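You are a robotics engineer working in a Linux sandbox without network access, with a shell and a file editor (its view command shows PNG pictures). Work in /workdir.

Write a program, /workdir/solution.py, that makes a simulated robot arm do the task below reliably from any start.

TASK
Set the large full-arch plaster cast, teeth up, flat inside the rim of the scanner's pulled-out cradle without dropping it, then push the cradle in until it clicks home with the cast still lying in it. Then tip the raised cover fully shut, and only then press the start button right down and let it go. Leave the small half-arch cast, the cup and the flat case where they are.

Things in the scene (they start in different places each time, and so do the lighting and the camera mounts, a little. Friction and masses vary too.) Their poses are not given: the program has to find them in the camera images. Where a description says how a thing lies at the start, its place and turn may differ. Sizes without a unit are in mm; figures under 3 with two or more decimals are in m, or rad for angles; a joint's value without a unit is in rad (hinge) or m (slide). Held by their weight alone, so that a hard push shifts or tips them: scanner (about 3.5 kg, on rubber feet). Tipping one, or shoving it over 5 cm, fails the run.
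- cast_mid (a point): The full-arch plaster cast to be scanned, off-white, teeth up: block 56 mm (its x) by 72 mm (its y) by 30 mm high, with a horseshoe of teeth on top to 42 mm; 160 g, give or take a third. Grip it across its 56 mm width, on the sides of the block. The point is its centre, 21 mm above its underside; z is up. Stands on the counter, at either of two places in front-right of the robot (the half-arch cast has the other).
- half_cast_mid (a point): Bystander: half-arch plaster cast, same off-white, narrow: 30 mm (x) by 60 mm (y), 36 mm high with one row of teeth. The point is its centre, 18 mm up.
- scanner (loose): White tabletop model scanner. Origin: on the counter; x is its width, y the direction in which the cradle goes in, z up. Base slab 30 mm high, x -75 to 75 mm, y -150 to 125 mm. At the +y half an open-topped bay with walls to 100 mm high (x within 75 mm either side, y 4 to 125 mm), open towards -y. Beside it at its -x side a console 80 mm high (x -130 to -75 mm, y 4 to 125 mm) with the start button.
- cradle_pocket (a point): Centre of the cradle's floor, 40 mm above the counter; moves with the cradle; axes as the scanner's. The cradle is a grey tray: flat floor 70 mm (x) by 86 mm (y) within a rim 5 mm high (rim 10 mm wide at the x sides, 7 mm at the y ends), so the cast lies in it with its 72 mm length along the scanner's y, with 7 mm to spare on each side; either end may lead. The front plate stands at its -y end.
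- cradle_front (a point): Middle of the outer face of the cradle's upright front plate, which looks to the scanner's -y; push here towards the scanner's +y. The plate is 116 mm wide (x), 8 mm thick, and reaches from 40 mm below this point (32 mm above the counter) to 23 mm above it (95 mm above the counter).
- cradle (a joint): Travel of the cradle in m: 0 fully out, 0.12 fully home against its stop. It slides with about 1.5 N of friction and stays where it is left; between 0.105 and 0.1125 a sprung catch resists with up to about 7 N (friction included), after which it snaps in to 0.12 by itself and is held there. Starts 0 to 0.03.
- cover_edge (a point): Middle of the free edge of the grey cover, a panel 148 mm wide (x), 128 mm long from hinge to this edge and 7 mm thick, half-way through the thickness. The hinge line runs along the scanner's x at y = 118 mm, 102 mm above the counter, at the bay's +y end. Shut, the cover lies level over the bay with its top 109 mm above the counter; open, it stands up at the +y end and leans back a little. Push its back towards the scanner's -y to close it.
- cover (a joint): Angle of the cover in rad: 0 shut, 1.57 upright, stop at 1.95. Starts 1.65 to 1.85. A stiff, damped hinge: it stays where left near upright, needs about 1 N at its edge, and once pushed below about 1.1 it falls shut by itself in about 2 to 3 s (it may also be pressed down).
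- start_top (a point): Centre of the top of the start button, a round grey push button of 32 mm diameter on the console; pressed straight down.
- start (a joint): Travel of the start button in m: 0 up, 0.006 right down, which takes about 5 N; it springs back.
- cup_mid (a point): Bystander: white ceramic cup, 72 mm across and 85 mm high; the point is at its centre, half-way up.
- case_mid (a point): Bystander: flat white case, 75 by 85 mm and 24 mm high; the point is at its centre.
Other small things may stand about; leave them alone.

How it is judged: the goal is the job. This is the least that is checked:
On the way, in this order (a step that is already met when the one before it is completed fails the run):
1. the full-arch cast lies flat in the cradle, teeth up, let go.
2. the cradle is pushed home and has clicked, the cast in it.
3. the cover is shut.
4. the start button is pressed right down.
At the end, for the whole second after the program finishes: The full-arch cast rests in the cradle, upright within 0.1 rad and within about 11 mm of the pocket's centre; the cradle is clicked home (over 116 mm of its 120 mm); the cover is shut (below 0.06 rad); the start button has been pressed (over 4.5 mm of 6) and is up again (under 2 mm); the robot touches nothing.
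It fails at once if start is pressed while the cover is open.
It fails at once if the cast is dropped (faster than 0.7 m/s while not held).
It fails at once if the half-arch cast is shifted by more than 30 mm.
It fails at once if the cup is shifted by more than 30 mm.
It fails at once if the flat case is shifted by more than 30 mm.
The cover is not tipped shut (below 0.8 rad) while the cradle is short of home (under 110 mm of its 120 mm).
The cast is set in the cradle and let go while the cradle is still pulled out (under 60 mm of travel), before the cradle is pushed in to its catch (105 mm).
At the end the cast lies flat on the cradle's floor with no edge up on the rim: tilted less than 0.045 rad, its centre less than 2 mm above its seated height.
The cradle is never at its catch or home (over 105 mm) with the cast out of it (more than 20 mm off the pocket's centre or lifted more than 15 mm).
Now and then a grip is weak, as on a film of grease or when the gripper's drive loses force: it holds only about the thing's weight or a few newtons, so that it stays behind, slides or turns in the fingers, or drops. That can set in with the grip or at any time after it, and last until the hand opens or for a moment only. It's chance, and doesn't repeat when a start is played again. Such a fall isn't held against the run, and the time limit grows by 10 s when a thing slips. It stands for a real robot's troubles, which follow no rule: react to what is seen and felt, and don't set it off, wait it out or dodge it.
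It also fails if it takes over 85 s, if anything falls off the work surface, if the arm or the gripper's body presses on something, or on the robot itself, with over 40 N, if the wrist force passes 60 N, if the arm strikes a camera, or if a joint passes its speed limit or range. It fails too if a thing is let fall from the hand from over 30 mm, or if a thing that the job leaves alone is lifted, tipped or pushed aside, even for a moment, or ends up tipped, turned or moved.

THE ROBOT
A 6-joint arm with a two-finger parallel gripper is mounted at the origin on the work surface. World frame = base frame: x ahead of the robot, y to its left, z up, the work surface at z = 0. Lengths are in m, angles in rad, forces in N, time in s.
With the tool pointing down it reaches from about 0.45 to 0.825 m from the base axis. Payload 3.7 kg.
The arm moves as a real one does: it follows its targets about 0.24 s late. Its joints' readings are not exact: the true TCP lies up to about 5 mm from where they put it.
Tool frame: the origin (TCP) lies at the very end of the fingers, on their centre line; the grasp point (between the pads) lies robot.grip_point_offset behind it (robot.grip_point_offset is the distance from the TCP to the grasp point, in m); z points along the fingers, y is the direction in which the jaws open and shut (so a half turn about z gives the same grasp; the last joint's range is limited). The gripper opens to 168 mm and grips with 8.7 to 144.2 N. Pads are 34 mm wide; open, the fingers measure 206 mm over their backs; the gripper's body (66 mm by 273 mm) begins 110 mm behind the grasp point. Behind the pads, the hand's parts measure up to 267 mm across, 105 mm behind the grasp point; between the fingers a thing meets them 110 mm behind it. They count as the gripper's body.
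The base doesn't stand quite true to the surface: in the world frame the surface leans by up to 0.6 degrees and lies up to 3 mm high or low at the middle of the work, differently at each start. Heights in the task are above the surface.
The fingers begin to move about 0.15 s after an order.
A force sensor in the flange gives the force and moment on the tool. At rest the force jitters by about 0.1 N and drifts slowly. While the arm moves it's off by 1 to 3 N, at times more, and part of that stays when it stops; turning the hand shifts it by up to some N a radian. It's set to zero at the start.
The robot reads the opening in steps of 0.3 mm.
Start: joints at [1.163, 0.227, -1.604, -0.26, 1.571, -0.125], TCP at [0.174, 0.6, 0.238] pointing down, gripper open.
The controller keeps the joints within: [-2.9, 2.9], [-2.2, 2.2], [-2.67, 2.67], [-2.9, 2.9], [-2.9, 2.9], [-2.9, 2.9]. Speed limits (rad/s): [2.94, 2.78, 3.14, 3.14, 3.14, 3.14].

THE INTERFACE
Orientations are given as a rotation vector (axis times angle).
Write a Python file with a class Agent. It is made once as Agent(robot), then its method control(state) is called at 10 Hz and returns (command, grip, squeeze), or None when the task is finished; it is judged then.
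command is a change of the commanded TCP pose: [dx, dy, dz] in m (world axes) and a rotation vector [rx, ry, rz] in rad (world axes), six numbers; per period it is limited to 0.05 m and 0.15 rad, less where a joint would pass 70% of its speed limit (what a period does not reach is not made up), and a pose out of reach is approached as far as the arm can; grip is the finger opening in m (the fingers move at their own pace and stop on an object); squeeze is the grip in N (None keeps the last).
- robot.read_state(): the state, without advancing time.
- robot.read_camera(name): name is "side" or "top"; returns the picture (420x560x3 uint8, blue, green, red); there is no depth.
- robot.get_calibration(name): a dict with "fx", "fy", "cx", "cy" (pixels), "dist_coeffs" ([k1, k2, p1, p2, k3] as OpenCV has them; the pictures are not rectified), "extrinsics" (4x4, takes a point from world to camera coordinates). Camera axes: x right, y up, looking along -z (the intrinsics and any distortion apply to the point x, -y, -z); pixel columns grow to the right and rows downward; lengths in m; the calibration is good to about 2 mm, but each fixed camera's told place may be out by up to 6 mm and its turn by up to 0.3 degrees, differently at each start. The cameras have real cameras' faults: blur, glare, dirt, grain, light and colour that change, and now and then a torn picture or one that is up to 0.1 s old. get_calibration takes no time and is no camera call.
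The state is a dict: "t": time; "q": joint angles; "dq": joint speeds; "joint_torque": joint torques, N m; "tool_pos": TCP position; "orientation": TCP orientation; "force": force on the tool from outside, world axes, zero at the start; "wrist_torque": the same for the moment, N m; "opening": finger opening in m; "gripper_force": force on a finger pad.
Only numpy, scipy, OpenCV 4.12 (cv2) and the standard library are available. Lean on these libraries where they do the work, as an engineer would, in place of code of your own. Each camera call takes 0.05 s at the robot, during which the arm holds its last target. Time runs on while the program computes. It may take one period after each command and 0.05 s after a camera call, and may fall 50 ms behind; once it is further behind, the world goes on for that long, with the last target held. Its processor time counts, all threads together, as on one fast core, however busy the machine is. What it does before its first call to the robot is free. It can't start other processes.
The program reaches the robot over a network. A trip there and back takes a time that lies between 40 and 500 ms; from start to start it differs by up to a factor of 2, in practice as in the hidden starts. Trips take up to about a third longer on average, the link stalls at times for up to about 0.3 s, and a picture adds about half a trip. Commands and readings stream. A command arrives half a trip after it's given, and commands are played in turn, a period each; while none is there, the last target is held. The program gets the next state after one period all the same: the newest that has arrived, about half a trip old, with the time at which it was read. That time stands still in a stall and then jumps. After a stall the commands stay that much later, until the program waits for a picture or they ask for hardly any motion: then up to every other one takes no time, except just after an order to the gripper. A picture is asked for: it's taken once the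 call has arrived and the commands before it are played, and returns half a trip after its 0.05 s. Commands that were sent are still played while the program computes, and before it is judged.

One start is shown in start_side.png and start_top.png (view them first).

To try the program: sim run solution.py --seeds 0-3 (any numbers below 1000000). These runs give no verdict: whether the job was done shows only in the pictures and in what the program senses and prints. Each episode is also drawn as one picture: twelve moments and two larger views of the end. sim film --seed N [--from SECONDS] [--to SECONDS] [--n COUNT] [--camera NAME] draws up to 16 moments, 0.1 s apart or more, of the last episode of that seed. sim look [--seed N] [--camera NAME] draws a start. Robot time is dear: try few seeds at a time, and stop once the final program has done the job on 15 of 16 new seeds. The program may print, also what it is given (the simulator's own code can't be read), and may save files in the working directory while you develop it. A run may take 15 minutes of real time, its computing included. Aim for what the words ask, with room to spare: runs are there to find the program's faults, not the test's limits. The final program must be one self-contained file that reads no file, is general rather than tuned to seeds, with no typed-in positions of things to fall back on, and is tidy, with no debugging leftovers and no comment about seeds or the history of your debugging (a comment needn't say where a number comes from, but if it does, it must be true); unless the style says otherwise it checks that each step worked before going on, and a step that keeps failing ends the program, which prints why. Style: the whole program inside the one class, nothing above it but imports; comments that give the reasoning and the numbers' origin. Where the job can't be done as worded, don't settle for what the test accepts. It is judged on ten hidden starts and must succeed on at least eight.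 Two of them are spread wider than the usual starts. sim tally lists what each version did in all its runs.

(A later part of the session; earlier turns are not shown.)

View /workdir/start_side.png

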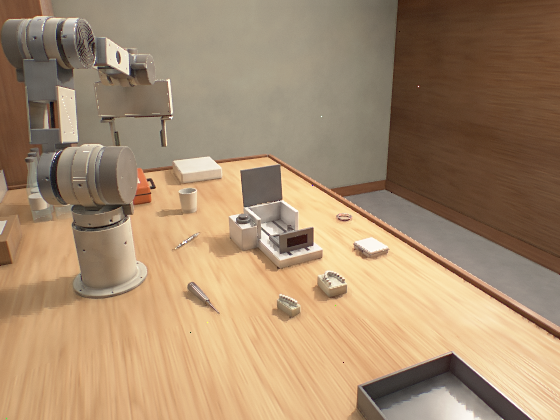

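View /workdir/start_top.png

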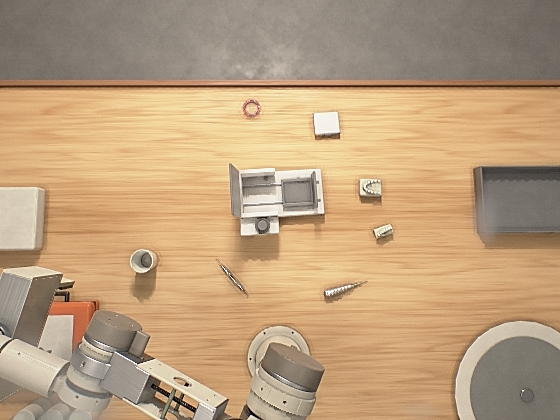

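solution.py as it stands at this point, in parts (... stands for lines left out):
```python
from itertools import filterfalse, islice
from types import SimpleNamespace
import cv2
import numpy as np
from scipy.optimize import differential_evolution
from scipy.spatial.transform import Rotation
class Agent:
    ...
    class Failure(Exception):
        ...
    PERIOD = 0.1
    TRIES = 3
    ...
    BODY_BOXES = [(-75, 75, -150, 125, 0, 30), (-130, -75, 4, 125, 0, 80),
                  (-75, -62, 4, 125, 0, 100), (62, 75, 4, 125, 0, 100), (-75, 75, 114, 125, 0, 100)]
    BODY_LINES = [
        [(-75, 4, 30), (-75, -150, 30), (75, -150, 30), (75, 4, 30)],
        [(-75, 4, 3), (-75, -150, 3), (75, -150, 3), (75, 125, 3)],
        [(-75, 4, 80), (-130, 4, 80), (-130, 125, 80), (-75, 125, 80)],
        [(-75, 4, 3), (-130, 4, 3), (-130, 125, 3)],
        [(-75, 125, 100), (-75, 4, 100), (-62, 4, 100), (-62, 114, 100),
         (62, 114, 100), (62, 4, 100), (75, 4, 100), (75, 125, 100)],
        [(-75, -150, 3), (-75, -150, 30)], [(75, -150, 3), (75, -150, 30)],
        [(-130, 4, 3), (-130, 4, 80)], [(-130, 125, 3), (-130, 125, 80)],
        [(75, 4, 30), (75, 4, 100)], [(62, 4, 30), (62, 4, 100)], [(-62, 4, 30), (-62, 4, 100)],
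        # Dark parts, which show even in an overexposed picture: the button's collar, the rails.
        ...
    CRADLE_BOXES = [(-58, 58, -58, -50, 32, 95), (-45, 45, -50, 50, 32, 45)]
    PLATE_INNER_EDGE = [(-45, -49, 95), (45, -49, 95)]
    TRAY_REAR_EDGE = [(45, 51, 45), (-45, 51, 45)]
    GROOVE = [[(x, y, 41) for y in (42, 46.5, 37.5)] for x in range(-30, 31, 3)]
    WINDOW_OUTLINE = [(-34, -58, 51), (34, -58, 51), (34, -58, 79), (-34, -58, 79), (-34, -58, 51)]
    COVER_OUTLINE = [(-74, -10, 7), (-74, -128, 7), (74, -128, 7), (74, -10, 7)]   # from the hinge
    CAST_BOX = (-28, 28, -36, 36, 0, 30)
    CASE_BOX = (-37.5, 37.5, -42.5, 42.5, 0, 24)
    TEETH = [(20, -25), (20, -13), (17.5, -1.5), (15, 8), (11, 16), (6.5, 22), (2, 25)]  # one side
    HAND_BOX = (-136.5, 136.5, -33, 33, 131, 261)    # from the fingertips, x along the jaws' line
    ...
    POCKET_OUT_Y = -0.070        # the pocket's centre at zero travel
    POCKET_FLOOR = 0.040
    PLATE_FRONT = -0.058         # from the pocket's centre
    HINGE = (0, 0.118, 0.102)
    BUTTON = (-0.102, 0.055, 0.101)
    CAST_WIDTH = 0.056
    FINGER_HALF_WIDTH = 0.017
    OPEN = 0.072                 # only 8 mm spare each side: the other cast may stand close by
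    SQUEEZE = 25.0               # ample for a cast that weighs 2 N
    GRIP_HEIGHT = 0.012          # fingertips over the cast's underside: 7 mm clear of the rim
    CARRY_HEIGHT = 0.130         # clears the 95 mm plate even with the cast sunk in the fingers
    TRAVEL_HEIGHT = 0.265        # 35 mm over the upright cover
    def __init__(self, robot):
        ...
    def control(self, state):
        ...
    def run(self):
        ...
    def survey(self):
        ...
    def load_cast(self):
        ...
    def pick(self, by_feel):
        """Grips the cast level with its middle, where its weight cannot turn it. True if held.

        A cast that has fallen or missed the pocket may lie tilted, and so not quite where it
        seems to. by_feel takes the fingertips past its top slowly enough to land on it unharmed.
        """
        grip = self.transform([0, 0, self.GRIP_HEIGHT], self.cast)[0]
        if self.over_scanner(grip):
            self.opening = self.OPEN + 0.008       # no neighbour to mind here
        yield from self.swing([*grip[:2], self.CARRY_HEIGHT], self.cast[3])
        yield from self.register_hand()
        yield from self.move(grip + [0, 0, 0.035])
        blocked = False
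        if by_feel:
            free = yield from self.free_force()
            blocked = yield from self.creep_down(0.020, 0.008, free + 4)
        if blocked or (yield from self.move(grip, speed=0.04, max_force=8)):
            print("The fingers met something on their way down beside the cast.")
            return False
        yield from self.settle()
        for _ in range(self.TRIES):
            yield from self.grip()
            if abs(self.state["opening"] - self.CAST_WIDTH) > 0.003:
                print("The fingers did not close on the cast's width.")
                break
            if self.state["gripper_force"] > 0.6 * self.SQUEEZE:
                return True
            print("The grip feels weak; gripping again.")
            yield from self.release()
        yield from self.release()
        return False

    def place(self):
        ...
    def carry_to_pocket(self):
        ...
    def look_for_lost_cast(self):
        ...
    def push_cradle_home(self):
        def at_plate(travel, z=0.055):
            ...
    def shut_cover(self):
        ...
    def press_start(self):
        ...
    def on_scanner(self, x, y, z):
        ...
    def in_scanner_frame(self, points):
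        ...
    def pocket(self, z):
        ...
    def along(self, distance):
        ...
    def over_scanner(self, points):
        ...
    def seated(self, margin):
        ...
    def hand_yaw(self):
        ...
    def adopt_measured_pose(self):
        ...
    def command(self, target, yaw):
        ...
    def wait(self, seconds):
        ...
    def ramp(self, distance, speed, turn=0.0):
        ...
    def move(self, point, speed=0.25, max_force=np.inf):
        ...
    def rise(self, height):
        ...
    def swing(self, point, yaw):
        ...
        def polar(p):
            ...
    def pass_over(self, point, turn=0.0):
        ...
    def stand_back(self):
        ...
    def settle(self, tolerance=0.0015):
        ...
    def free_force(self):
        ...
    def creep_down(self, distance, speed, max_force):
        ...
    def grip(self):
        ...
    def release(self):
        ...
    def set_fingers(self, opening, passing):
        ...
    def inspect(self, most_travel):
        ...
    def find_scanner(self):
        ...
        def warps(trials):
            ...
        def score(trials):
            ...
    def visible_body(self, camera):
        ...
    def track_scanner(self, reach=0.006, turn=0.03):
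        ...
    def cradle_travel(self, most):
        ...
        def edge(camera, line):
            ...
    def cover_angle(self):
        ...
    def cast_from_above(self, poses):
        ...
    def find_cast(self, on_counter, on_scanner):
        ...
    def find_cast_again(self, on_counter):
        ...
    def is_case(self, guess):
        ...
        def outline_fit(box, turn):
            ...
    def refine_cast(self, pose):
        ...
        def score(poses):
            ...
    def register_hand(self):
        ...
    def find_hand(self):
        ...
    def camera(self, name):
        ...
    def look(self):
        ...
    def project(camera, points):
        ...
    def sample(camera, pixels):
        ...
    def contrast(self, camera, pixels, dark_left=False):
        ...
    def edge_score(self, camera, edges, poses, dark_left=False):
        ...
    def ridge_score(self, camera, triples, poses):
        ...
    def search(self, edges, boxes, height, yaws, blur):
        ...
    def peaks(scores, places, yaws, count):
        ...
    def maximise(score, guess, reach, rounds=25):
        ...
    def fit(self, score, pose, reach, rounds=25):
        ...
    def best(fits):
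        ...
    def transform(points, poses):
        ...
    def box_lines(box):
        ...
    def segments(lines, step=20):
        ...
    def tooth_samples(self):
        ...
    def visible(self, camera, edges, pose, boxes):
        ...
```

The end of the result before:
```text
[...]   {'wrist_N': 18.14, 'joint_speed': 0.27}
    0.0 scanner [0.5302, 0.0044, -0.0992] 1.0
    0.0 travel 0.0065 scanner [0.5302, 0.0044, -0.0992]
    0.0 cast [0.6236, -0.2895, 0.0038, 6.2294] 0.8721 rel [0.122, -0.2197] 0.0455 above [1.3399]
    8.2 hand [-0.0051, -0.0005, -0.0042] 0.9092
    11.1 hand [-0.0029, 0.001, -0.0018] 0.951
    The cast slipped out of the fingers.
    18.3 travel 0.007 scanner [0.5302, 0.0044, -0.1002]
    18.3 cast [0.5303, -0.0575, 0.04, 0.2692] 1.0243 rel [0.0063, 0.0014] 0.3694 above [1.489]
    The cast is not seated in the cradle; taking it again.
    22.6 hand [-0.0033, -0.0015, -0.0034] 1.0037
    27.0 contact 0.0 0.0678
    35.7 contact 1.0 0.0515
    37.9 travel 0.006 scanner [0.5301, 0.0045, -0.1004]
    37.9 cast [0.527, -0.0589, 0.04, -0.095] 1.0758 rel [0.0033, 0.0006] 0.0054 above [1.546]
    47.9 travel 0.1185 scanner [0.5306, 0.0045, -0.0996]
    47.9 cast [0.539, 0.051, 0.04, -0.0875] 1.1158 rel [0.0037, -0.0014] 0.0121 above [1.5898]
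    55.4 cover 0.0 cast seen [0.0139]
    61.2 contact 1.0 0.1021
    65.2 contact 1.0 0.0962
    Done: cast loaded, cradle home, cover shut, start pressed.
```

```bash
cd /workdir; python3 - <<'E'
s=open('solution.py').read()
s=s.replace('''        if self.over_scanner(grip):
            self.opening = self.OPEN + 0.008       # no neighbour to mind here
''','''        self.opening = self.OPEN + (0.008 if self.over_scanner(grip) else 0)    # no neighbour up there
''')
open('solution.py','w').write(s)
E
sed -n 1,330p solution.py; awk 'length>112' solution.py | wc -l
```

```bash
cd /workdir; sed -n '331,$p' solution.py
```

```text
from itertools import filterfalse, islice
from types import SimpleNamespace

import cv2
import numpy as np
from scipy.optimize import differential_evolution
from scipy.spatial.transform import Rotation


class Agent:
    """Loads the full-arch cast into the scanner, shuts the scanner and starts it.

    Seeing. A pixel covers about 3 mm, so things are located by fitting whole edge models of
    their known shapes, which averages to a fraction of that. A pose is (x, y, z, yaw, pitch, roll).

    Frames. Camera and joint errors together exceed the cradle's 7 mm of play. So the top camera
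    defines the "scene" frame, the side camera is brought to agree with it on the scanner, and
    the hand itself is then located in that frame. The errors cancel between hand and target.

    Acting. The job is one generator that yields a command per control period.
    """

    class Failure(Exception):
        """A step that cannot be made to work."""

    PERIOD = 0.1
    TRIES = 3

    # Shapes, in mm; boxes are (x0, x1, y0, y1, z0, z1). Sizes are the task's where it gives them.
    # The rest (feet, wall thickness, collar, rails, the plate's window, the teeth, the heights of
    # the hand's parts) were measured in the cameras' pictures.
    BODY_BOXES = [(-75, 75, -150, 125, 0, 30), (-130, -75, 4, 125, 0, 80),
                  (-75, -62, 4, 125, 0, 100), (62, 75, 4, 125, 0, 100), (-75, 75, 114, 125, 0, 100)]
    BODY_LINES = [
        [(-75, 4, 30), (-75, -150, 30), (75, -150, 30), (75, 4, 30)],
        [(-75, 4, 3), (-75, -150, 3), (75, -150, 3), (75, 125, 3)],
        [(-75, 4, 80), (-130, 4, 80), (-130, 125, 80), (-75, 125, 80)],
        [(-75, 4, 3), (-130, 4, 3), (-130, 125, 3)],
        [(-75, 125, 100), (-75, 4, 100), (-62, 4, 100), (-62, 114, 100),
         (62, 114, 100), (62, 4, 100), (75, 4, 100), (75, 125, 100)],
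        [(-75, -150, 3), (-75, -150, 30)], [(75, -150, 3), (75, -150, 30)],
        [(-130, 4, 3), (-130, 4, 80)], [(-130, 125, 3), (-130, 125, 80)],
        [(75, 4, 30), (75, 4, 100)], [(62, 4, 30), (62, 4, 100)], [(-62, 4, 30), (-62, 4, 100)],
        # Dark parts, which show even in an overexposed picture: the button's collar, the rails.
        [(-102 + 24 * np.cos(a), 55 + 24 * np.sin(a), 81) for a in np.linspace(np.pi, 2 * np.pi, 7)],
        *([(x, 10, 31), (x, 110, 31)] for x in (-35, -25, 25, 35))]
    # The cradle has y counted from the pocket's centre. Its lines run with the darker side on
    # their left. The groove inside the rear rim is given as a point and one to either side.
    CRADLE_BOXES = [(-58, 58, -58, -50, 32, 95), (-45, 45, -50, 50, 32, 45)]
    PLATE_INNER_EDGE = [(-45, -49, 95), (45, -49, 95)]
    TRAY_REAR_EDGE = [(45, 51, 45), (-45, 51, 45)]
    GROOVE = [[(x, y, 41) for y in (42, 46.5, 37.5)] for x in range(-30, 31, 3)]
    WINDOW_OUTLINE = [(-34, -58, 51), (34, -58, 51), (34, -58, 79), (-34, -58, 79), (-34, -58, 51)]
    COVER_OUTLINE = [(-74, -10, 7), (-74, -128, 7), (74, -128, 7), (74, -10, 7)]   # from the hinge
    CAST_BOX = (-28, 28, -36, 36, 0, 30)
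    CASE_BOX = (-37.5, 37.5, -42.5, 42.5, 0, 24)
    TEETH = [(20, -25), (20, -13), (17.5, -1.5), (15, 8), (11, 16), (6.5, 22), (2, 25)]  # one side
    HAND_BOX = (-136.5, 136.5, -33, 33, 131, 261)    # from the fingertips, x along the jaws' line

    # Places on the scanner, in m. The pocket's y and the button were measured; the rest is given.
    POCKET_OUT_Y = -0.070        # the pocket's centre at zero travel
    POCKET_FLOOR = 0.040
    PLATE_FRONT = -0.058         # from the pocket's centre
    HINGE = (0, 0.118, 0.102)
    BUTTON = (-0.102, 0.055, 0.101)

    CAST_WIDTH = 0.056
    FINGER_HALF_WIDTH = 0.017
    OPEN = 0.072                 # only 8 mm spare each side: the other cast may stand close by
    SQUEEZE = 25.0               # ample for a cast that weighs 2 N
    GRIP_HEIGHT = 0.012          # fingertips over the cast's underside: 7 mm clear of the rim
    CARRY_HEIGHT = 0.130         # clears the 95 mm plate even with the cast sunk in the fingers
    TRAVEL_HEIGHT = 0.265        # 35 mm over the upright cover

    def __init__(self, robot):
        cv2.setNumThreads(1)     # processor time counts for all threads, so more only add overhead
        self.robot = robot
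        self.state = None
        self.job = self.run()
        self.opening = self.OPEN
        self.target = self.yaw = self.attitude = None     # the commanded pose, in the robot's frame
        self.top = self.side = self.cameras = None
        self.scanner = self.travel = self.cast = None     # as last seen
        self.cast_score = None         # how well the cast fitted at first, as a yardstick for this light
        self.offset = np.zeros(3)      # the hand's place in the scene less the robot's reading of it
        self.scanner_offset = None     # the same, as measured over the scanner
        self.body_edges = self.segments(self.BODY_LINES)
        self.cast_edges = self.segments(self.box_lines(self.CAST_BOX), step=15)
        self.cast_top = self.segments(self.box_lines(self.CAST_BOX)[:1], step=15)
        self.teeth = self.tooth_samples()

    def control(self, state):
        self.state = state
        step = next(self.job, None)
        return None if step is None else (step, self.opening, self.SQUEEZE)

    # ------------------------------------------------------------------ the job

    def run(self):
        self.adopt_measured_pose()
        self.yaw = self.hand_yaw() % (2 * np.pi)
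        self.top, self.side = self.cameras = [self.camera(name) for name in ("top", "side")]
        try:
            self.survey()
            yield from self.load_cast()
            yield from self.push_cradle_home()
            yield from self.shut_cover()
            yield from self.press_start()
            print("Done: cast loaded, cradle home, cover shut, start pressed.")
        except self.Failure as failure:
            print(f"Stopped: {failure}.")

    def survey(self):
        """Finds the scanner, its cradle and the cast while the arm is still out of the way."""
        for _ in range(self.TRIES):
            self.look()
            if self.find_scanner():
                self.travel = self.cradle_travel(0.04)
                self.cast, self.cast_score = self.find_cast(on_counter=True, on_scanner=False)
                if self.cast_score > 0.45:     # 0.7 to 1 was usual, depending on the light
                    return
        raise self.Failure("the scanner and the full-arch cast were not both found")

    def load_cast(self):
        yield from self.pass_over(self.pocket(0) + self.along(-0.03))
        yield from self.move(self.pocket(self.CARRY_HEIGHT) + self.along(-0.03))
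        yield from self.register_hand()
        self.scanner_offset = self.offset
        for attempt in range(self.TRIES + 1):
            delivered = (yield from self.pick(by_feel=attempt > 0)) and (yield from self.place())
            self.offset = self.scanner_offset
            if delivered:
                yield from self.inspect(most_travel=0.06)
            if not (delivered and self.find_cast_again(on_counter=False)):
                yield from self.look_for_lost_cast()
            if self.seated(margin=0.001):
                return
            print("The cast is not seated in the cradle; taking it again.")
        raise self.Failure("the cast would not seat in the cradle")

    def pick(self, by_feel):
        """Grips the cast level with its middle, where its weight cannot turn it. True if held.

        A cast that has fallen or missed the pocket may lie tilted, and so not quite where it
        seems to. by_feel takes the fingertips past its top slowly enough to land on it unharmed.
        """
        grip = self.transform([0, 0, self.GRIP_HEIGHT], self.cast)[0]
        self.opening = self.OPEN + (0.008 if self.over_scanner(grip) else 0)    # no neighbour up there
        yield from self.swing([*grip[:2], self.CARRY_HEIGHT], self.cast[3])
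        yield from self.register_hand()
        yield from self.move(grip + [0, 0, 0.035])
        blocked = False
        if by_feel:
            free = yield from self.free_force()
            blocked = yield from self.creep_down(0.020, 0.008, free + 4)
        if blocked or (yield from self.move(grip, speed=0.04, max_force=8)):
            print("The fingers met something on their way down beside the cast.")
            return False
        yield from self.settle()
        for _ in range(self.TRIES):
            yield from self.grip()
            if abs(self.state["opening"] - self.CAST_WIDTH) > 0.003:
                print("The fingers did not close on the cast's width.")
                break
            if self.state["gripper_force"] > 0.6 * self.SQUEEZE:
                return True
            print("The grip feels weak; gripping again.")
            yield from self.release()
        yield from self.release()
        return False

    def place(self):
        """Sets the cast down in the pocket, unless it slips out on the way.

        Returns whether the hand was over the scanner when it parted with the cast.
        """
        self.offset = self.scanner_offset
        for step in self.carry_to_pocket():
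            yield step
            if self.state["opening"] < self.CAST_WIDTH - 0.003:
                print("The cast slipped out of the fingers.")
                x, y, z = self.target      # call off what is left of any descent
                yield self.command([x, y, max(z, self.state["tool_pos"][2])], self.yaw)
                break
        yield from self.release()
        return self.over_scanner(self.state["tool_pos"] + self.offset)

    def carry_to_pocket(self):
        yield from self.rise(self.CARRY_HEIGHT)
        yield from self.swing(self.pocket(self.CARRY_HEIGHT), self.scanner[3])
        yield from self.settle(0.003)
        # Unnoticed, the block can sink 18 mm before it leaves the pads, so feeling starts 20 mm
        # up. The way there is slow enough to stop short of a cast that has just fallen.
        yield from self.move(self.pocket(self.POCKET_FLOOR + self.GRIP_HEIGHT + 0.020), speed=0.03)
        free = yield from self.free_force()
        # At most this ends with the fingertips at the rim's height, so the cast is down even if
        # a weak grip lets it ride up without a force to show for it.
        yield from self.creep_down(0.027, 0.007, free + 4)

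    def look_for_lost_cast(self):
        """Searches with the arm swung well to the left, where it hides nothing of the cast's way."""
        azimuth = np.arctan2(self.scanner[1], self.scanner[0]) + 0.7
        yield from self.pass_over(0.6 * np.array([np.cos(azimuth), np.sin(azimuth)]), turn=0.7)
        yield from self.settle(0.03)
        for _ in range(self.TRIES):
            self.look()
            self.track_scanner()
            self.travel = self.cradle_travel(0.06)
            if self.find_cast_again(on_counter=True):
                yield from self.pass_over(self.pocket(0) + self.along(-0.03))
                return
        raise self.Failure("the cast is nowhere to be seen teeth up")

    def push_cradle_home(self):
        def at_plate(travel, z=0.055):
            """Where the fingers' sides touch the plate at this travel, 25 mm above the slab."""
            return self.on_scanner(0, self.POCKET_OUT_Y + travel + self.PLATE_FRONT - self.FINGER_HALF_WIDTH, z)

        self.opening = 0.03
        for attempt in range(self.TRIES):
            yield from self.swing(at_plate(self.travel - 0.012, self.CARRY_HEIGHT), self.scanner[3])
            yield from self.settle(0.005)
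            yield from self.move(at_plate(self.travel - 0.012))
            yield from self.settle(0.01)
            yield from self.move(at_plate(0.097), speed=0.05, max_force=12)
            # Slowly through the catch, which took up to about 15 N at the wrist. The arm yields
            # some 3 mm under that, so the aim is the stop itself, not just the catch's far end.
            yield from self.move(at_plate(0.120 + 0.002 * attempt), speed=0.015, max_force=25)
            yield from self.wait(0.6)
            yield from self.move(at_plate(0.095))
            yield from self.inspect(most_travel=0.13)
            # Let go, the cradle either is home at 120 mm or rests at its catch near 106 mm.
            if self.travel > 0.1135:
                # The snap may have slid the cast up against the rim, so less is asked than before.
                self.cast, _ = self.find_cast(on_counter=False, on_scanner=True)
                if not self.seated(margin=-0.003):
                    raise self.Failure("the cast is no longer seated in the cradle")
                return
            print("The cradle has not clicked home; pushing again.")
        raise self.Failure("the cradle would not click home")

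    def shut_cover(self):
        cast_in_view = self.cast_from_above(self.cast)[0]
        for _ in range(self.TRIES):
            # Fingertips 93 mm above the hinge start behind the cover at its furthest lean (its
            # edge at y = 165 mm) and stroke it to 0.8 rad, well past where it falls by itself.
            yield from self.pass_over(self.on_scanner(0, 0.195, 0))
            yield from self.settle(0.01)
            yield from self.move(self.on_scanner(0, 0.195, 0.195))
            yield from self.move(self.on_scanner(0, 0.050, 0.195), speed=0.09, max_force=10)
            yield from self.rise(self.TRAVEL_HEIGHT)
            yield from self.stand_back()
            for _ in range(self.TRIES):
                self.look()
                # The bay's walls mimic a shut cover's outline, so the cast must have vanished too.
                if self.cover_angle() < 0.06 and self.cast_from_above(self.cast)[0] < 0.5 * cast_in_view:
                    return
            print("The cover is not shut; pushing again.")
        raise self.Failure("the cover would not shut")

    def press_start(self):
        self.opening = 0
        x, y, z = self.BUTTON
        yield from self.swing(self.on_scanner(x, y, 0.16), self.scanner[3])
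        for _ in range(self.TRIES):
            yield from self.move(self.on_scanner(x, y, z + 0.009), speed=0.1)
            free = yield from self.free_force()
            # The spring starts near 2 N and ends at 5 N, so 9 N is the stop. That is met
            # very slowly: there the force rises by tens of newtons a millimetre.
            touched = yield from self.creep_down(0.018, 0.005, free + 1.3)
            top = self.state["tool_pos"][2]
            stopped = touched and (yield from self.creep_down(0.018, 0.002, free + 9))
            stroke = top - self.state["tool_pos"][2]
            yield from self.rise(0.14)
            yield from self.settle(0.005)
            if stopped and stroke > 0.0035:    # of 6 mm; the light first touch can be felt 2 mm late
                return
            print("The button's full stroke was not felt; pressing again.")
        raise self.Failure("the start button would not go right down")

    # ------------------------------------------------------------------ places

    def on_scanner(self, x, y, z):
        return self.transform([x, y, z], self.scanner)[0]

    def in_scanner_frame(self, points):
        return Rotation.from_euler("z", -self.scanner[3]).apply(points - self.scanner[:3])

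    def pocket(self, z):
        return self.on_scanner(0, self.POCKET_OUT_Y + self.travel, z)

    def along(self, distance):
        """A step in the direction in which the cradle goes in."""
        return self.on_scanner(0, distance, 0) - self.scanner[:3]

    def over_scanner(self, points):
        """Whether these points lie over the base slab."""
        x, y, _ = self.in_scanner_frame(points).T
        return (np.abs(x) < 0.075) & (y > -0.150) & (y < 0.125)

    def seated(self, margin):
        """Whether all the cast's corners are at least this far inside the 70 by 86 mm rim."""
        corners = self.transform([(x, y, 0) for x in (-0.028, 0.028) for y in (-0.036, 0.036)], self.cast)[0]
        from_centre = self.in_scanner_frame(corners) - self.in_scanner_frame(self.pocket(0))
        return bool(np.all(np.abs(from_centre[:, :2]) + margin < [0.035, 0.043]))

    # ------------------------------------------------------------------ moving

    def hand_yaw(self):
        """The measured direction of the jaws' line, which plays the part of a thing's x axis."""
        x, y, _ = Rotation.from_rotvec(self.state["orientation"]).apply([0, -1, 0])
        return np.arctan2(y, x)

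    def adopt_measured_pose(self):
        self.target = np.array(self.state["tool_pos"])
        self.attitude = Rotation.from_rotvec(self.state["orientation"])

    def command(self, target, yaw):
        """The step from the last commanded pose to this one (robot frame, fingers down)."""
        attitude = Rotation.from_euler("ZY", [yaw + np.pi / 2, np.pi])
        step = np.r_[target - self.target, (attitude * self.attitude.inv()).as_rotvec()]
        self.target, self.yaw, self.attitude = np.array(target), yaw, attitude
        return step

    def wait(self, seconds):
        for _ in range(round(seconds / self.PERIOD)):
            yield np.zeros(6)

    def ramp(self, distance, speed, turn=0.0):
        """Smooth-step shares of a move, one per period.
6
```

```text

        The peak speed is 1.5 times the mean, so means of 0.32 m/s and 0.9 rad/s keep a step within
        the 0.05 m and 0.15 rad allowed. The peak acceleration, 6 d / T^2, is held to 1.5 m/s^2.
        """
        seconds = max(distance / speed, np.sqrt(6 * distance / 1.5), turn / 0.9, 0.2)
        share = np.linspace(0, 1, int(np.ceil(seconds / self.PERIOD)) + 1)[1:]
        return share ** 2 * (3 - 2 * share)

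    def move(self, point, speed=0.25, max_force=np.inf):
        """A straight move. Returns True if it was cut short by a force."""
        start, goal = self.target, point - self.offset
        force = self.state["force"]
        for share in self.ramp(np.linalg.norm(goal - start), speed):
            yield self.command(start + share * (goal - start), self.yaw)
            if np.linalg.norm(self.state["force"] - force) > max_force:
                yield self.command(self.state["tool_pos"], self.yaw)
                return True
        return False

    def rise(self, height):
        x, y, z = self.target + self.offset
        if z < height - 0.001:
            yield from self.move(np.array([x, y, height]))

    def swing(self, point, yaw):
        """A move on an arc about the base, which unlike a chord stays within reach."""
        def polar(p):
            return np.array([np.hypot(p[0], p[1]), np.arctan2(p[1], p[0]), p[2]])

        start, goal = polar(self.target), polar(point - self.offset)
        # A half turn gives the same grasp: keep near the scanner's yaw, unless the last joint
        # (azimuth + 1.45 - yaw, with the arm's sideways offset) would come near its 2.9 limit.
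        yaw -= np.pi * np.round((yaw - self.scanner[3]) / np.pi)
        if goal[1] + 1.45 - yaw > 2.7:
            yaw += np.pi
        first_yaw, turn, change = self.yaw, yaw - self.yaw, goal - start
        distance = np.linalg.norm(change * [1, max(start[0], goal[0]), 1])
        for share in self.ramp(distance, 0.32, max(abs(turn), 0.8 * abs(turn - change[1]))):
            radius, azimuth, z = start + share * change
            yield self.command([radius * np.cos(azimuth), radius * np.sin(azimuth), z], first_yaw + share * turn)

    def pass_over(self, point, turn=0.0):
        """Goes to above a point at a height that clears everything, the raised cover included."""
        yield from self.rise(self.TRAVEL_HEIGHT)
        yield from self.swing([*point[:2], self.TRAVEL_HEIGHT], self.scanner[3] + turn)

    def stand_back(self):
        """Takes the hand out of both cameras' lines to the scanner."""
        yield from self.rise(self.CARRY_HEIGHT)
        yield from self.swing(self.on_scanner(0, -0.27, self.TRAVEL_HEIGHT), self.scanner[3])
        yield from self.settle(0.03)

    def settle(self, tolerance=0.0015):
        """Waits for the arm to catch up. If the controller cut a step short, the rest is sent again."""
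        for _ in range(2):
            for _ in range(20):
                if np.linalg.norm(self.state["tool_pos"] - self.target) < tolerance:
                    return
                yield np.zeros(6)
            goal = self.target + self.offset
            self.adopt_measured_pose()
            yield from self.move(goal, speed=0.05, max_force=10)
        raise self.Failure("the arm did not reach its target")

    def free_force(self):
        """Comes to rest and returns the upward force read there, as the sensor's zero wanders."""
        yield from self.settle()
        readings = []
        for _ in range(3):
            yield np.zeros(6)
            readings.append(self.state["force"][2])
        return np.mean(readings)

    def creep_down(self, distance, speed, max_force):
        """Lowers the hand until the upward force passes max_force; returns whether it did.

        The arm is stiff and is seen about 0.45 s late. The target is therefore never let further
        ahead of the measured height than that lag explains (plus 0.8 mm for the arm's standing
        error), which bounds the force of the contact even when the link stalls.
        """
        lowest = self.target[2] - distance
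        while self.state["tool_pos"][2] > lowest + 0.001:
            x, y, z = self.target
            measured = self.state["tool_pos"][2]
            if self.state["force"][2] > max_force:
                yield self.command([x, y, measured], self.yaw)
                return True
            allowed = max(z - speed * self.PERIOD, measured - 0.0008 - 0.45 * speed, lowest)
            yield self.command([x, y, min(z, allowed)], self.yaw)
        return False

    def grip(self):
        # Aiming only 5 mm under the cast's width gives the full squeeze, and fingers that lose
        # the cast neither snatch at its teeth nor shut in its way.
        yield from self.set_fingers(self.CAST_WIDTH - 0.005, self.CAST_WIDTH + 0.003)
        yield from self.wait(0.3)      # for the force to build up

    def release(self):
        yield from self.set_fingers(self.OPEN, self.OPEN - 0.003)

    def set_fingers(self, opening, passing):
        """Orders an opening and waits, for 1.5 s at most, until the fingers are beyond `passing`."""
        self.opening = opening
        for _ in range(15):
            yield np.zeros(6)
            if (self.state["opening"] - passing) * (opening - passing) > 0:
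                return

    # ------------------------------------------------------------------ finding things

    def inspect(self, most_travel):
        """Stands back and sees where the scanner and its cradle are now."""
        yield from self.stand_back()
        self.look()
        self.track_scanner()
        self.travel = self.cradle_travel(most_travel)

    def find_scanner(self):
        """Locates the scanner from above and aligns the side camera on it. True if both fit."""
        yaws = np.arange(-0.8, 0.81, 0.07)     # its cradle faces the robot's right
        scores, places = self.search(self.body_edges, self.BODY_BOXES, 0.06, yaws, blur=1.3)
        self.scanner = self.peaks(scores, places, yaws, count=1)[0]
        self.travel = 0.015                    # mid-range; it only decides which edges are hidden
        top_score = self.track_scanner(reach=0.015, turn=0.08)
        # The side camera's error is, near enough, a shift and a roll of its picture.
        pixels = self.project(self.side, self.transform(self.visible_body(self.side), self.scanner))[0]
        centre = pixels.mean((0, 1))

        def warps(trials):
            cos, sin = np.cos(trials[:, 2]), np.sin(trials[:, 2])
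            turn = np.stack([cos, -sin, sin, cos], 1).reshape(-1, 2, 2)
            return np.dstack([turn, trials[:, :2] + centre - turn @ centre])

        def score(trials):
            warp = warps(trials)[:, None]
            return self.contrast(self.side, pixels @ warp[..., :2].swapaxes(-1, -2) + warp[..., None, :, 2])

        best, side_score = self.maximise(score, np.zeros(3), [9, 9, 0.02])
        self.side.matrix = np.vstack([warps(best[None])[0], [0, 0, 1]]) @ self.side.matrix
        return top_score + side_score > 0.6    # true fits scored about 0.9 and more

    def visible_body(self, camera):
        y = 1000 * (self.POCKET_OUT_Y + self.travel)
        boxes = np.vstack([self.BODY_BOXES, np.add(self.CRADLE_BOXES, [0, 0, y, y, 0, 0])])
        return self.visible(camera, self.body_edges, self.scanner, boxes)

    def track_scanner(self, reach=0.006, turn=0.03):
        """Refits the scanner near its last pose, as a push can shift it. Returns the fit's score."""
        edges = self.visible_body(self.top)
        self.scanner, score = self.fit(lambda poses: self.edge_score(self.top, edges, poses),
                                       self.scanner, [reach, reach, 0, turn, 0, 0])
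        return score

    def cradle_travel(self, most):
        """The cradle's travel, from four cues of which none will do alone.

        The three from above are sharp, but shadows and the plate's other edge mimic them about
        10 mm off. The window is unmistakable, but from the side only good to about 4 mm.
        """
        travels = np.arange(-0.005, most, 0.0005)
        poses = self.scanner + np.outer(self.POCKET_OUT_Y + travels, np.r_[self.along(1), 0, 0, 0])

        def edge(camera, line):
            return self.edge_score(camera, self.segments([line]), poses, dark_left=True)

        score = (edge(self.top, self.PLATE_INNER_EDGE) + 0.5 * edge(self.top, self.TRAY_REAR_EDGE)
                 - 0.5 * self.ridge_score(self.top, np.array(self.GROOVE) / 1000, poses)
                 + 1.5 * edge(self.side, self.WINDOW_OUTLINE))
        return travels[np.argmax(score)]

    def cover_angle(self):
        angles = np.arange(-0.04, 1.97, 0.01)
        poses = np.array([[*self.on_scanner(*self.HINGE), self.scanner[3], 0, 0]] * len(angles))
        poses[:, 5] = -angles
        outline = self.segments([self.COVER_OUTLINE])
        return angles[np.argmax(sum(self.edge_score(camera, outline, poses) for camera in self.cameras))]

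    def cast_from_above(self, poses):
        """The block's outline and the horseshoe, which neither the case nor the half-arch has."""
        return self.edge_score(self.top, self.cast_top, poses) + self.ridge_score(self.top, self.teeth, poses)

    def find_cast(self, on_counter, on_scanner):
        """The best pose and its score, on the counter to the right of the bay or on the scanner."""
        yaws = np.arange(0, np.pi, 0.13)
        scores, places = self.search(self.cast_top, [self.CAST_BOX], 0.03, yaws, blur=0.8)
        over_scanner = self.over_scanner(places.reshape(-1, 3)).reshape(places.shape[:2])
        guesses = []
        if on_counter:
            counter = ~over_scanner & (places[..., 1] < max(self.scanner[1], 0))
            guesses += islice(filterfalse(self.is_case, self.peaks(scores * counter, places, yaws, count=16)), 5)
        if on_scanner:
            guesses.append(np.r_[self.pocket(self.POCKET_FLOOR), self.scanner[3], 0, 0])
            for guess in self.peaks(scores * over_scanner, places, yaws, count=4):
                guess[:3] += (self.top.eye - guess[:3]) * self.POCKET_FLOOR / self.top.eye[2]   # up the ray
                guesses.append(guess)
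        rough = [self.fit(self.cast_from_above, guess + [0, 0, 0, end, 0, 0], [0.007, 0.007, 0, 0.15, 0, 0], 8)
                 for guess in guesses for end in (0, np.pi)]
        rough.sort(key=lambda fit: -fit[1])
        return self.best([self.refine_cast(pose) for pose, _ in rough[:5]])

    def find_cast_again(self, on_counter):
        """Notes the cast's new pose and returns True, if something fits nearly as well as it first did."""
        pose, score = self.find_cast(on_counter, on_scanner=True)
        found = score > 0.75 * self.cast_score     # other things scored under two thirds of it
        if found:
            self.cast = pose
        return found

    def is_case(self, guess):
        """Whether the flat case's outline explains this place clearly better than the cast's does."""
        def outline_fit(box, turn):
            edges = self.segments(self.box_lines(box)[:1], step=15)
            return self.fit(lambda poses: self.edge_score(self.top, edges, poses),
                            guess + [0, 0, 0, turn, 0, 0], [0.018, 0.018, 0, 0.1, 0, 0], 12)[1]

        return max(outline_fit(self.CASE_BOX, turn) for turn in (0, np.pi / 2)) > 1.05 * outline_fit(self.CAST_BOX, 0)

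    def refine_cast(self, pose):
        """On the counter both cameras see the cast, which gives its height too.

        On the scanner the plate hides it from the side. The top view alone scores about 0.25
        higher, for true and false fits alike, so that is taken off.
        """
        on_scanner = self.over_scanner(pose[:3])
        views = [(camera, self.visible(camera, self.cast_edges, pose, [self.CAST_BOX]))
                 for camera in ([self.top] if on_scanner else self.cameras)]

        def score(poses):
            return np.mean([self.edge_score(camera, edges, poses) + 0.7 * self.ridge_score(camera, self.teeth, poses)
                            for camera, edges in views], axis=0) - 0.25 * on_scanner

        return self.fit(score, pose, [0.004, 0.004, 0 if on_scanner else 0.008, 0.08, 0, 0], 15)

    def register_hand(self):
        """Measures the offset between the hand as seen and as read, which varies from place to place."""
        yield from self.settle()
        for _ in range(self.TRIES):
            self.look()
            self.state = self.robot.read_state()
            offset, score = self.find_hand()
            # True fits scored 0.8 and more, and agreed within 5 mm across the workspace.
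            if score > 0.6 and (self.scanner_offset is None or np.linalg.norm(offset - self.scanner_offset) < 0.009):
                self.offset = offset
                return
        raise self.Failure("the hand could not be located in the pictures")

    def find_hand(self):
        gap = 1000 * self.state["opening"] / 2
        boxes = [self.HAND_BOX, (gap, gap + 19, -17, 17, 1, 62), (-gap - 19, -gap, -17, 17, 1, 62)]   # body, pads
        edges = self.segments([line for box in boxes for line in self.box_lines(box)])
        read = np.r_[self.state["tool_pos"], self.hand_yaw(), 0, 0]
        views = [(camera, self.visible(camera, edges, read, boxes)) for camera in self.cameras]
        # The reach covers the camera's 6 mm and 0.3 degrees (7 mm) plus the arm's 5 mm.
        pose, score = self.fit(lambda poses: sum(self.edge_score(*view, poses) for view in views),
                               read, [0.02, 0.02, 0.014, 0, 0, 0], 40)
        return (pose - read)[:3], score

    # ------------------------------------------------------------------ pictures

    def camera(self, name):
        told = self.robot.get_calibration(name)
        lens = np.array([[told["fx"], 0, told["cx"]], [0, told["fy"], told["cy"]], [0, 0, 1]])
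        extrinsics = np.array(told["extrinsics"])
        return SimpleNamespace(name=name, lens=lens, distortion=np.array(told["dist_coeffs"]),
                               matrix=lens @ np.diag([1, -1, -1]) @ extrinsics[:3],
                               eye=np.linalg.inv(extrinsics)[:3, 3], picture=None)

    def look(self):
        """Takes both cameras' pictures as log brightness and two log colour ratios.

        Logs make contrast independent of exposure, and the ratios show white against wood while
        ignoring shadows. The median of three frames tames grain and torn pictures.
        """
        mix = np.float32([[0.33, 0.33, 0.33], [1.2, 0, -1.2], [-0.5, 1, -0.5]])
        for camera in self.cameras:
            picture = np.median([self.robot.read_camera(camera.name) for _ in range(3)], axis=0)
            picture = cv2.undistort(picture.astype(np.float32), camera.lens, camera.distortion)
            camera.picture = cv2.transform(np.log(cv2.GaussianBlur(picture, (0, 0), 0.7) + 25), mix)

    @staticmethod
    def project(camera, points):
        scaled = points @ camera.matrix[:, :3].T + camera.matrix[:, 3]
        return scaled[..., :2] / scaled[..., 2:]

    @staticmethod
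    def sample(camera, pixels):
        grid = pixels.reshape(len(pixels), -1, 2).astype(np.float32)
        values = cv2.remap(camera.picture, grid, None, cv2.INTER_LINEAR, borderMode=cv2.BORDER_REPLICATE)
        return values.reshape(*pixels.shape[:-1], 3)

    def contrast(self, camera, pixels, dark_left=False):
        """Mean contrast across segments (trial, segment, end, xy) for each trial, from 0 to 1.

        Each segment's share saturates, so that a few glaring edges cannot outvote the rest.
        With dark_left only brightness counts, and an edge the wrong way round counts against.
        """
        start, run = pixels[:, :, 0], pixels[:, :, 1] - pixels[:, :, 0]
        normal = run[..., ::-1] * [-0.8, 0.8] / np.linalg.norm(run, axis=-1, keepdims=True)
        points = [start + share * run for share in (0.15, 0.38, 0.62, 0.85)]
        step = sum(self.sample(camera, p + normal) - self.sample(camera, p - normal) for p in points) / 4
        size = step[..., 0] if dark_left else np.linalg.norm(step, axis=-1)
        return np.mean(size / (np.abs(size) + 0.15), axis=1)

    def edge_score(self, camera, edges, poses, dark_left=False):
        return self.contrast(camera, self.project(camera, self.transform(edges, poses)), dark_left)

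    def ridge_score(self, camera, triples, poses):
        """How much brighter the first point of each triple is than the two beside it, -1 to 1."""
        light = self.sample(camera, self.project(camera, self.transform(triples, poses)))[..., 0]
        ridge = light[..., 0] - light[..., 1:].mean(-1)
        return np.mean(ridge / (np.abs(ridge) + 0.08), axis=1)

    def search(self, edges, boxes, height, yaws, blur):
        """Match scores (yaw, row, column) all over the counter, and each cell's place on it.

        The picture is rectified onto a level plane and its edge directions, as doubled angles
        so that their sign drops out, are correlated with the model's at each yaw.
        """
        cell, corner, size = 0.003, np.array([0.2, -0.65]), (240, 420)   # the arm's front sector
        plane = self.top.matrix @ [[cell, 0, corner[0]], [0, cell, corner[1]], [0, 0, height], [0, 0, 1]]
        flat = cv2.warpPerspective(self.top.picture, plane, size, flags=cv2.INTER_LINEAR | cv2.WARP_INVERSE_MAP,
                                   borderMode=cv2.BORDER_REPLICATE)
        dx, dy = cv2.Sobel(flat, -1, 1, 0) / 4, cv2.Sobel(flat, -1, 0, 1) / 4
        field = np.dstack([(dx * dx - dy * dy).sum(2), (2 * dx * dy).sum(2)])
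        field = cv2.GaussianBlur(field / ((dx * dx + dy * dy).sum(2, keepdims=True) + 0.15 ** 2), (0, 0), blur)
        middle = np.array(size) / 2
        scores = []
        for yaw in yaws:
            pose = np.r_[corner + cell * middle, 0, yaw, 0, 0]
            pixels = self.project(self.top, self.transform(self.visible(self.top, edges, pose, boxes), pose))[0]
            cells = cv2.perspectiveTransform(pixels, np.linalg.inv(plane)) - middle
            run = cells[:, 1] - cells[:, 0]
            doubled = 2 * np.arctan2(run[:, 0], -run[:, 1])
            half = int(np.abs(cells).max()) + 2
            template = np.zeros((2 * half + 1, 2 * half + 1, 2), np.float32)
            for share in np.linspace(0.1, 0.9, 5):
                column, row = np.rint(cells[:, 0] + share * run + half).astype(int).T
                np.add.at(template, (row, column), np.c_[np.cos(doubled), np.sin(doubled)] / len(run))
            padded = cv2.copyMakeBorder(field, half, half, half, half, cv2.BORDER_CONSTANT)
            scores.append(cv2.matchTemplate(padded, template, cv2.TM_CCORR))
        rows, columns = np.indices(field.shape[:2])
        places = np.dstack([corner[0] + cell * columns, corner[1] + cell * rows, np.zeros_like(rows)])
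        radius = np.linalg.norm(places, axis=2)
        return np.array(scores) * ((radius > 0.36) & (radius < 0.86)), places   # the arm's reach and a margin

    @staticmethod
    def peaks(scores, places, yaws, count):
        """Rough poses at a search's best scores, at least 8 cells apart."""
        best, poses = scores.max(0), []
        for _ in range(count):
            column, row = cv2.minMaxLoc(best)[3]
            poses.append(np.r_[places[row, column], yaws[scores[:, row, column].argmax()], 0, 0])
            cv2.circle(best, (column, row), 8, -1, cv2.FILLED)
        return poses

    @staticmethod
    def maximise(score, guess, reach, rounds=25):
        result = differential_evolution(lambda trials: -score(guess + trials.T), [(-r, r) for r in reach],
                                        x0=np.zeros(len(guess)), maxiter=rounds, popsize=12, tol=0,
                                        mutation=(0.4, 0.8), recombination=0.9, polish=False,
                                        vectorized=True, updating="deferred", seed=0)
        return guess + result.x, -result.fun

    def fit(self, score, pose, reach, rounds=25):
        """The best pose within reach of this one, and its score; a reach of 0 fixes a coordinate."""
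        free = np.eye(6)[np.nonzero(reach)]
        change, best = self.maximise(lambda changes: score(pose + changes @ free),
                                     np.zeros(len(free)), free @ reach, rounds)
        return pose + change @ free, best

    @staticmethod
    def best(fits):
        return max(fits, key=lambda fit: fit[1], default=(None, 0))

    # ------------------------------------------------------------------ shapes

    @staticmethod
    def transform(points, poses):
        """Model points placed at each of the poses; the first axis of the result is the pose."""
        points, poses = np.asarray(points, float), np.atleast_2d(poses)
        turns = Rotation.from_euler("ZYX", poses[:, 3:]).as_matrix()
        placed = points.reshape(-1, 3) @ turns.swapaxes(1, 2) + poses[:, None, :3]
        return placed.reshape(len(poses), *points.shape)

    @staticmethod
    def box_lines(box):
        x0, x1, y0, y1, z0, z1 = box
        ring = [(x0, y0), (x1, y0), (x1, y1), (x0, y1), (x0, y0)]
        return [[(*p, z) for p in ring] for z in (z1, z0)] + [[(*p, z0), (*p, z1)] for p in ring[1:]]

    @staticmethod
    def segments(lines, step=20):
        """Polylines in mm, cut into short segments (segment, end, xyz) in m."""
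        pieces = []
        for line in lines:
            for start, end in zip(line, line[1:]):
                count = max(1, round(np.linalg.norm(np.subtract(end, start)) / step))
                points = np.linspace(start, end, count + 1)
                pieces += zip(points, points[1:])
        return np.array(pieces) / 1000

    def tooth_samples(self):
        """For each tooth its crown and a point 5.5 mm to either side of the arch, in m."""
        half = np.array(self.TEETH)
        arch = np.vstack([half, half[::-1] * [-1, 1]])
        tangent = np.gradient(arch, axis=0)
        normal = tangent[:, ::-1] * [1, -1] / np.linalg.norm(tangent, axis=1, keepdims=True)
        flat = arch[:, None] + normal[:, None] * [[0], [5.5], [-5.5]]
        return np.insert(flat, 2, 39, axis=2) / 1000

    def visible(self, camera, edges, pose, boxes):
        """The edges that no box hides from the camera and that are not seen end on."""
        eye = Rotation.from_euler("ZYX", pose[3:]).inv().apply(camera.eye - pose[:3])
        middles = edges.mean(1)[:, None]
        bounds = np.reshape(boxes, (-1, 3, 2)) / 1000 + [3e-4, -3e-4]    # shrunk, not to hide their own edges
        crossings = (bounds - middles[..., None]) / (eye - middles)[..., None]
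        hidden = (crossings.min(-1).max(-1).clip(0) < crossings.max(-1).min(-1)).any(1)
        pixels = self.project(camera, self.transform(edges, pose))[0]
        return edges[~hidden & (np.linalg.norm(pixels[:, 1] - pixels[:, 0], axis=1) > 2)]
```

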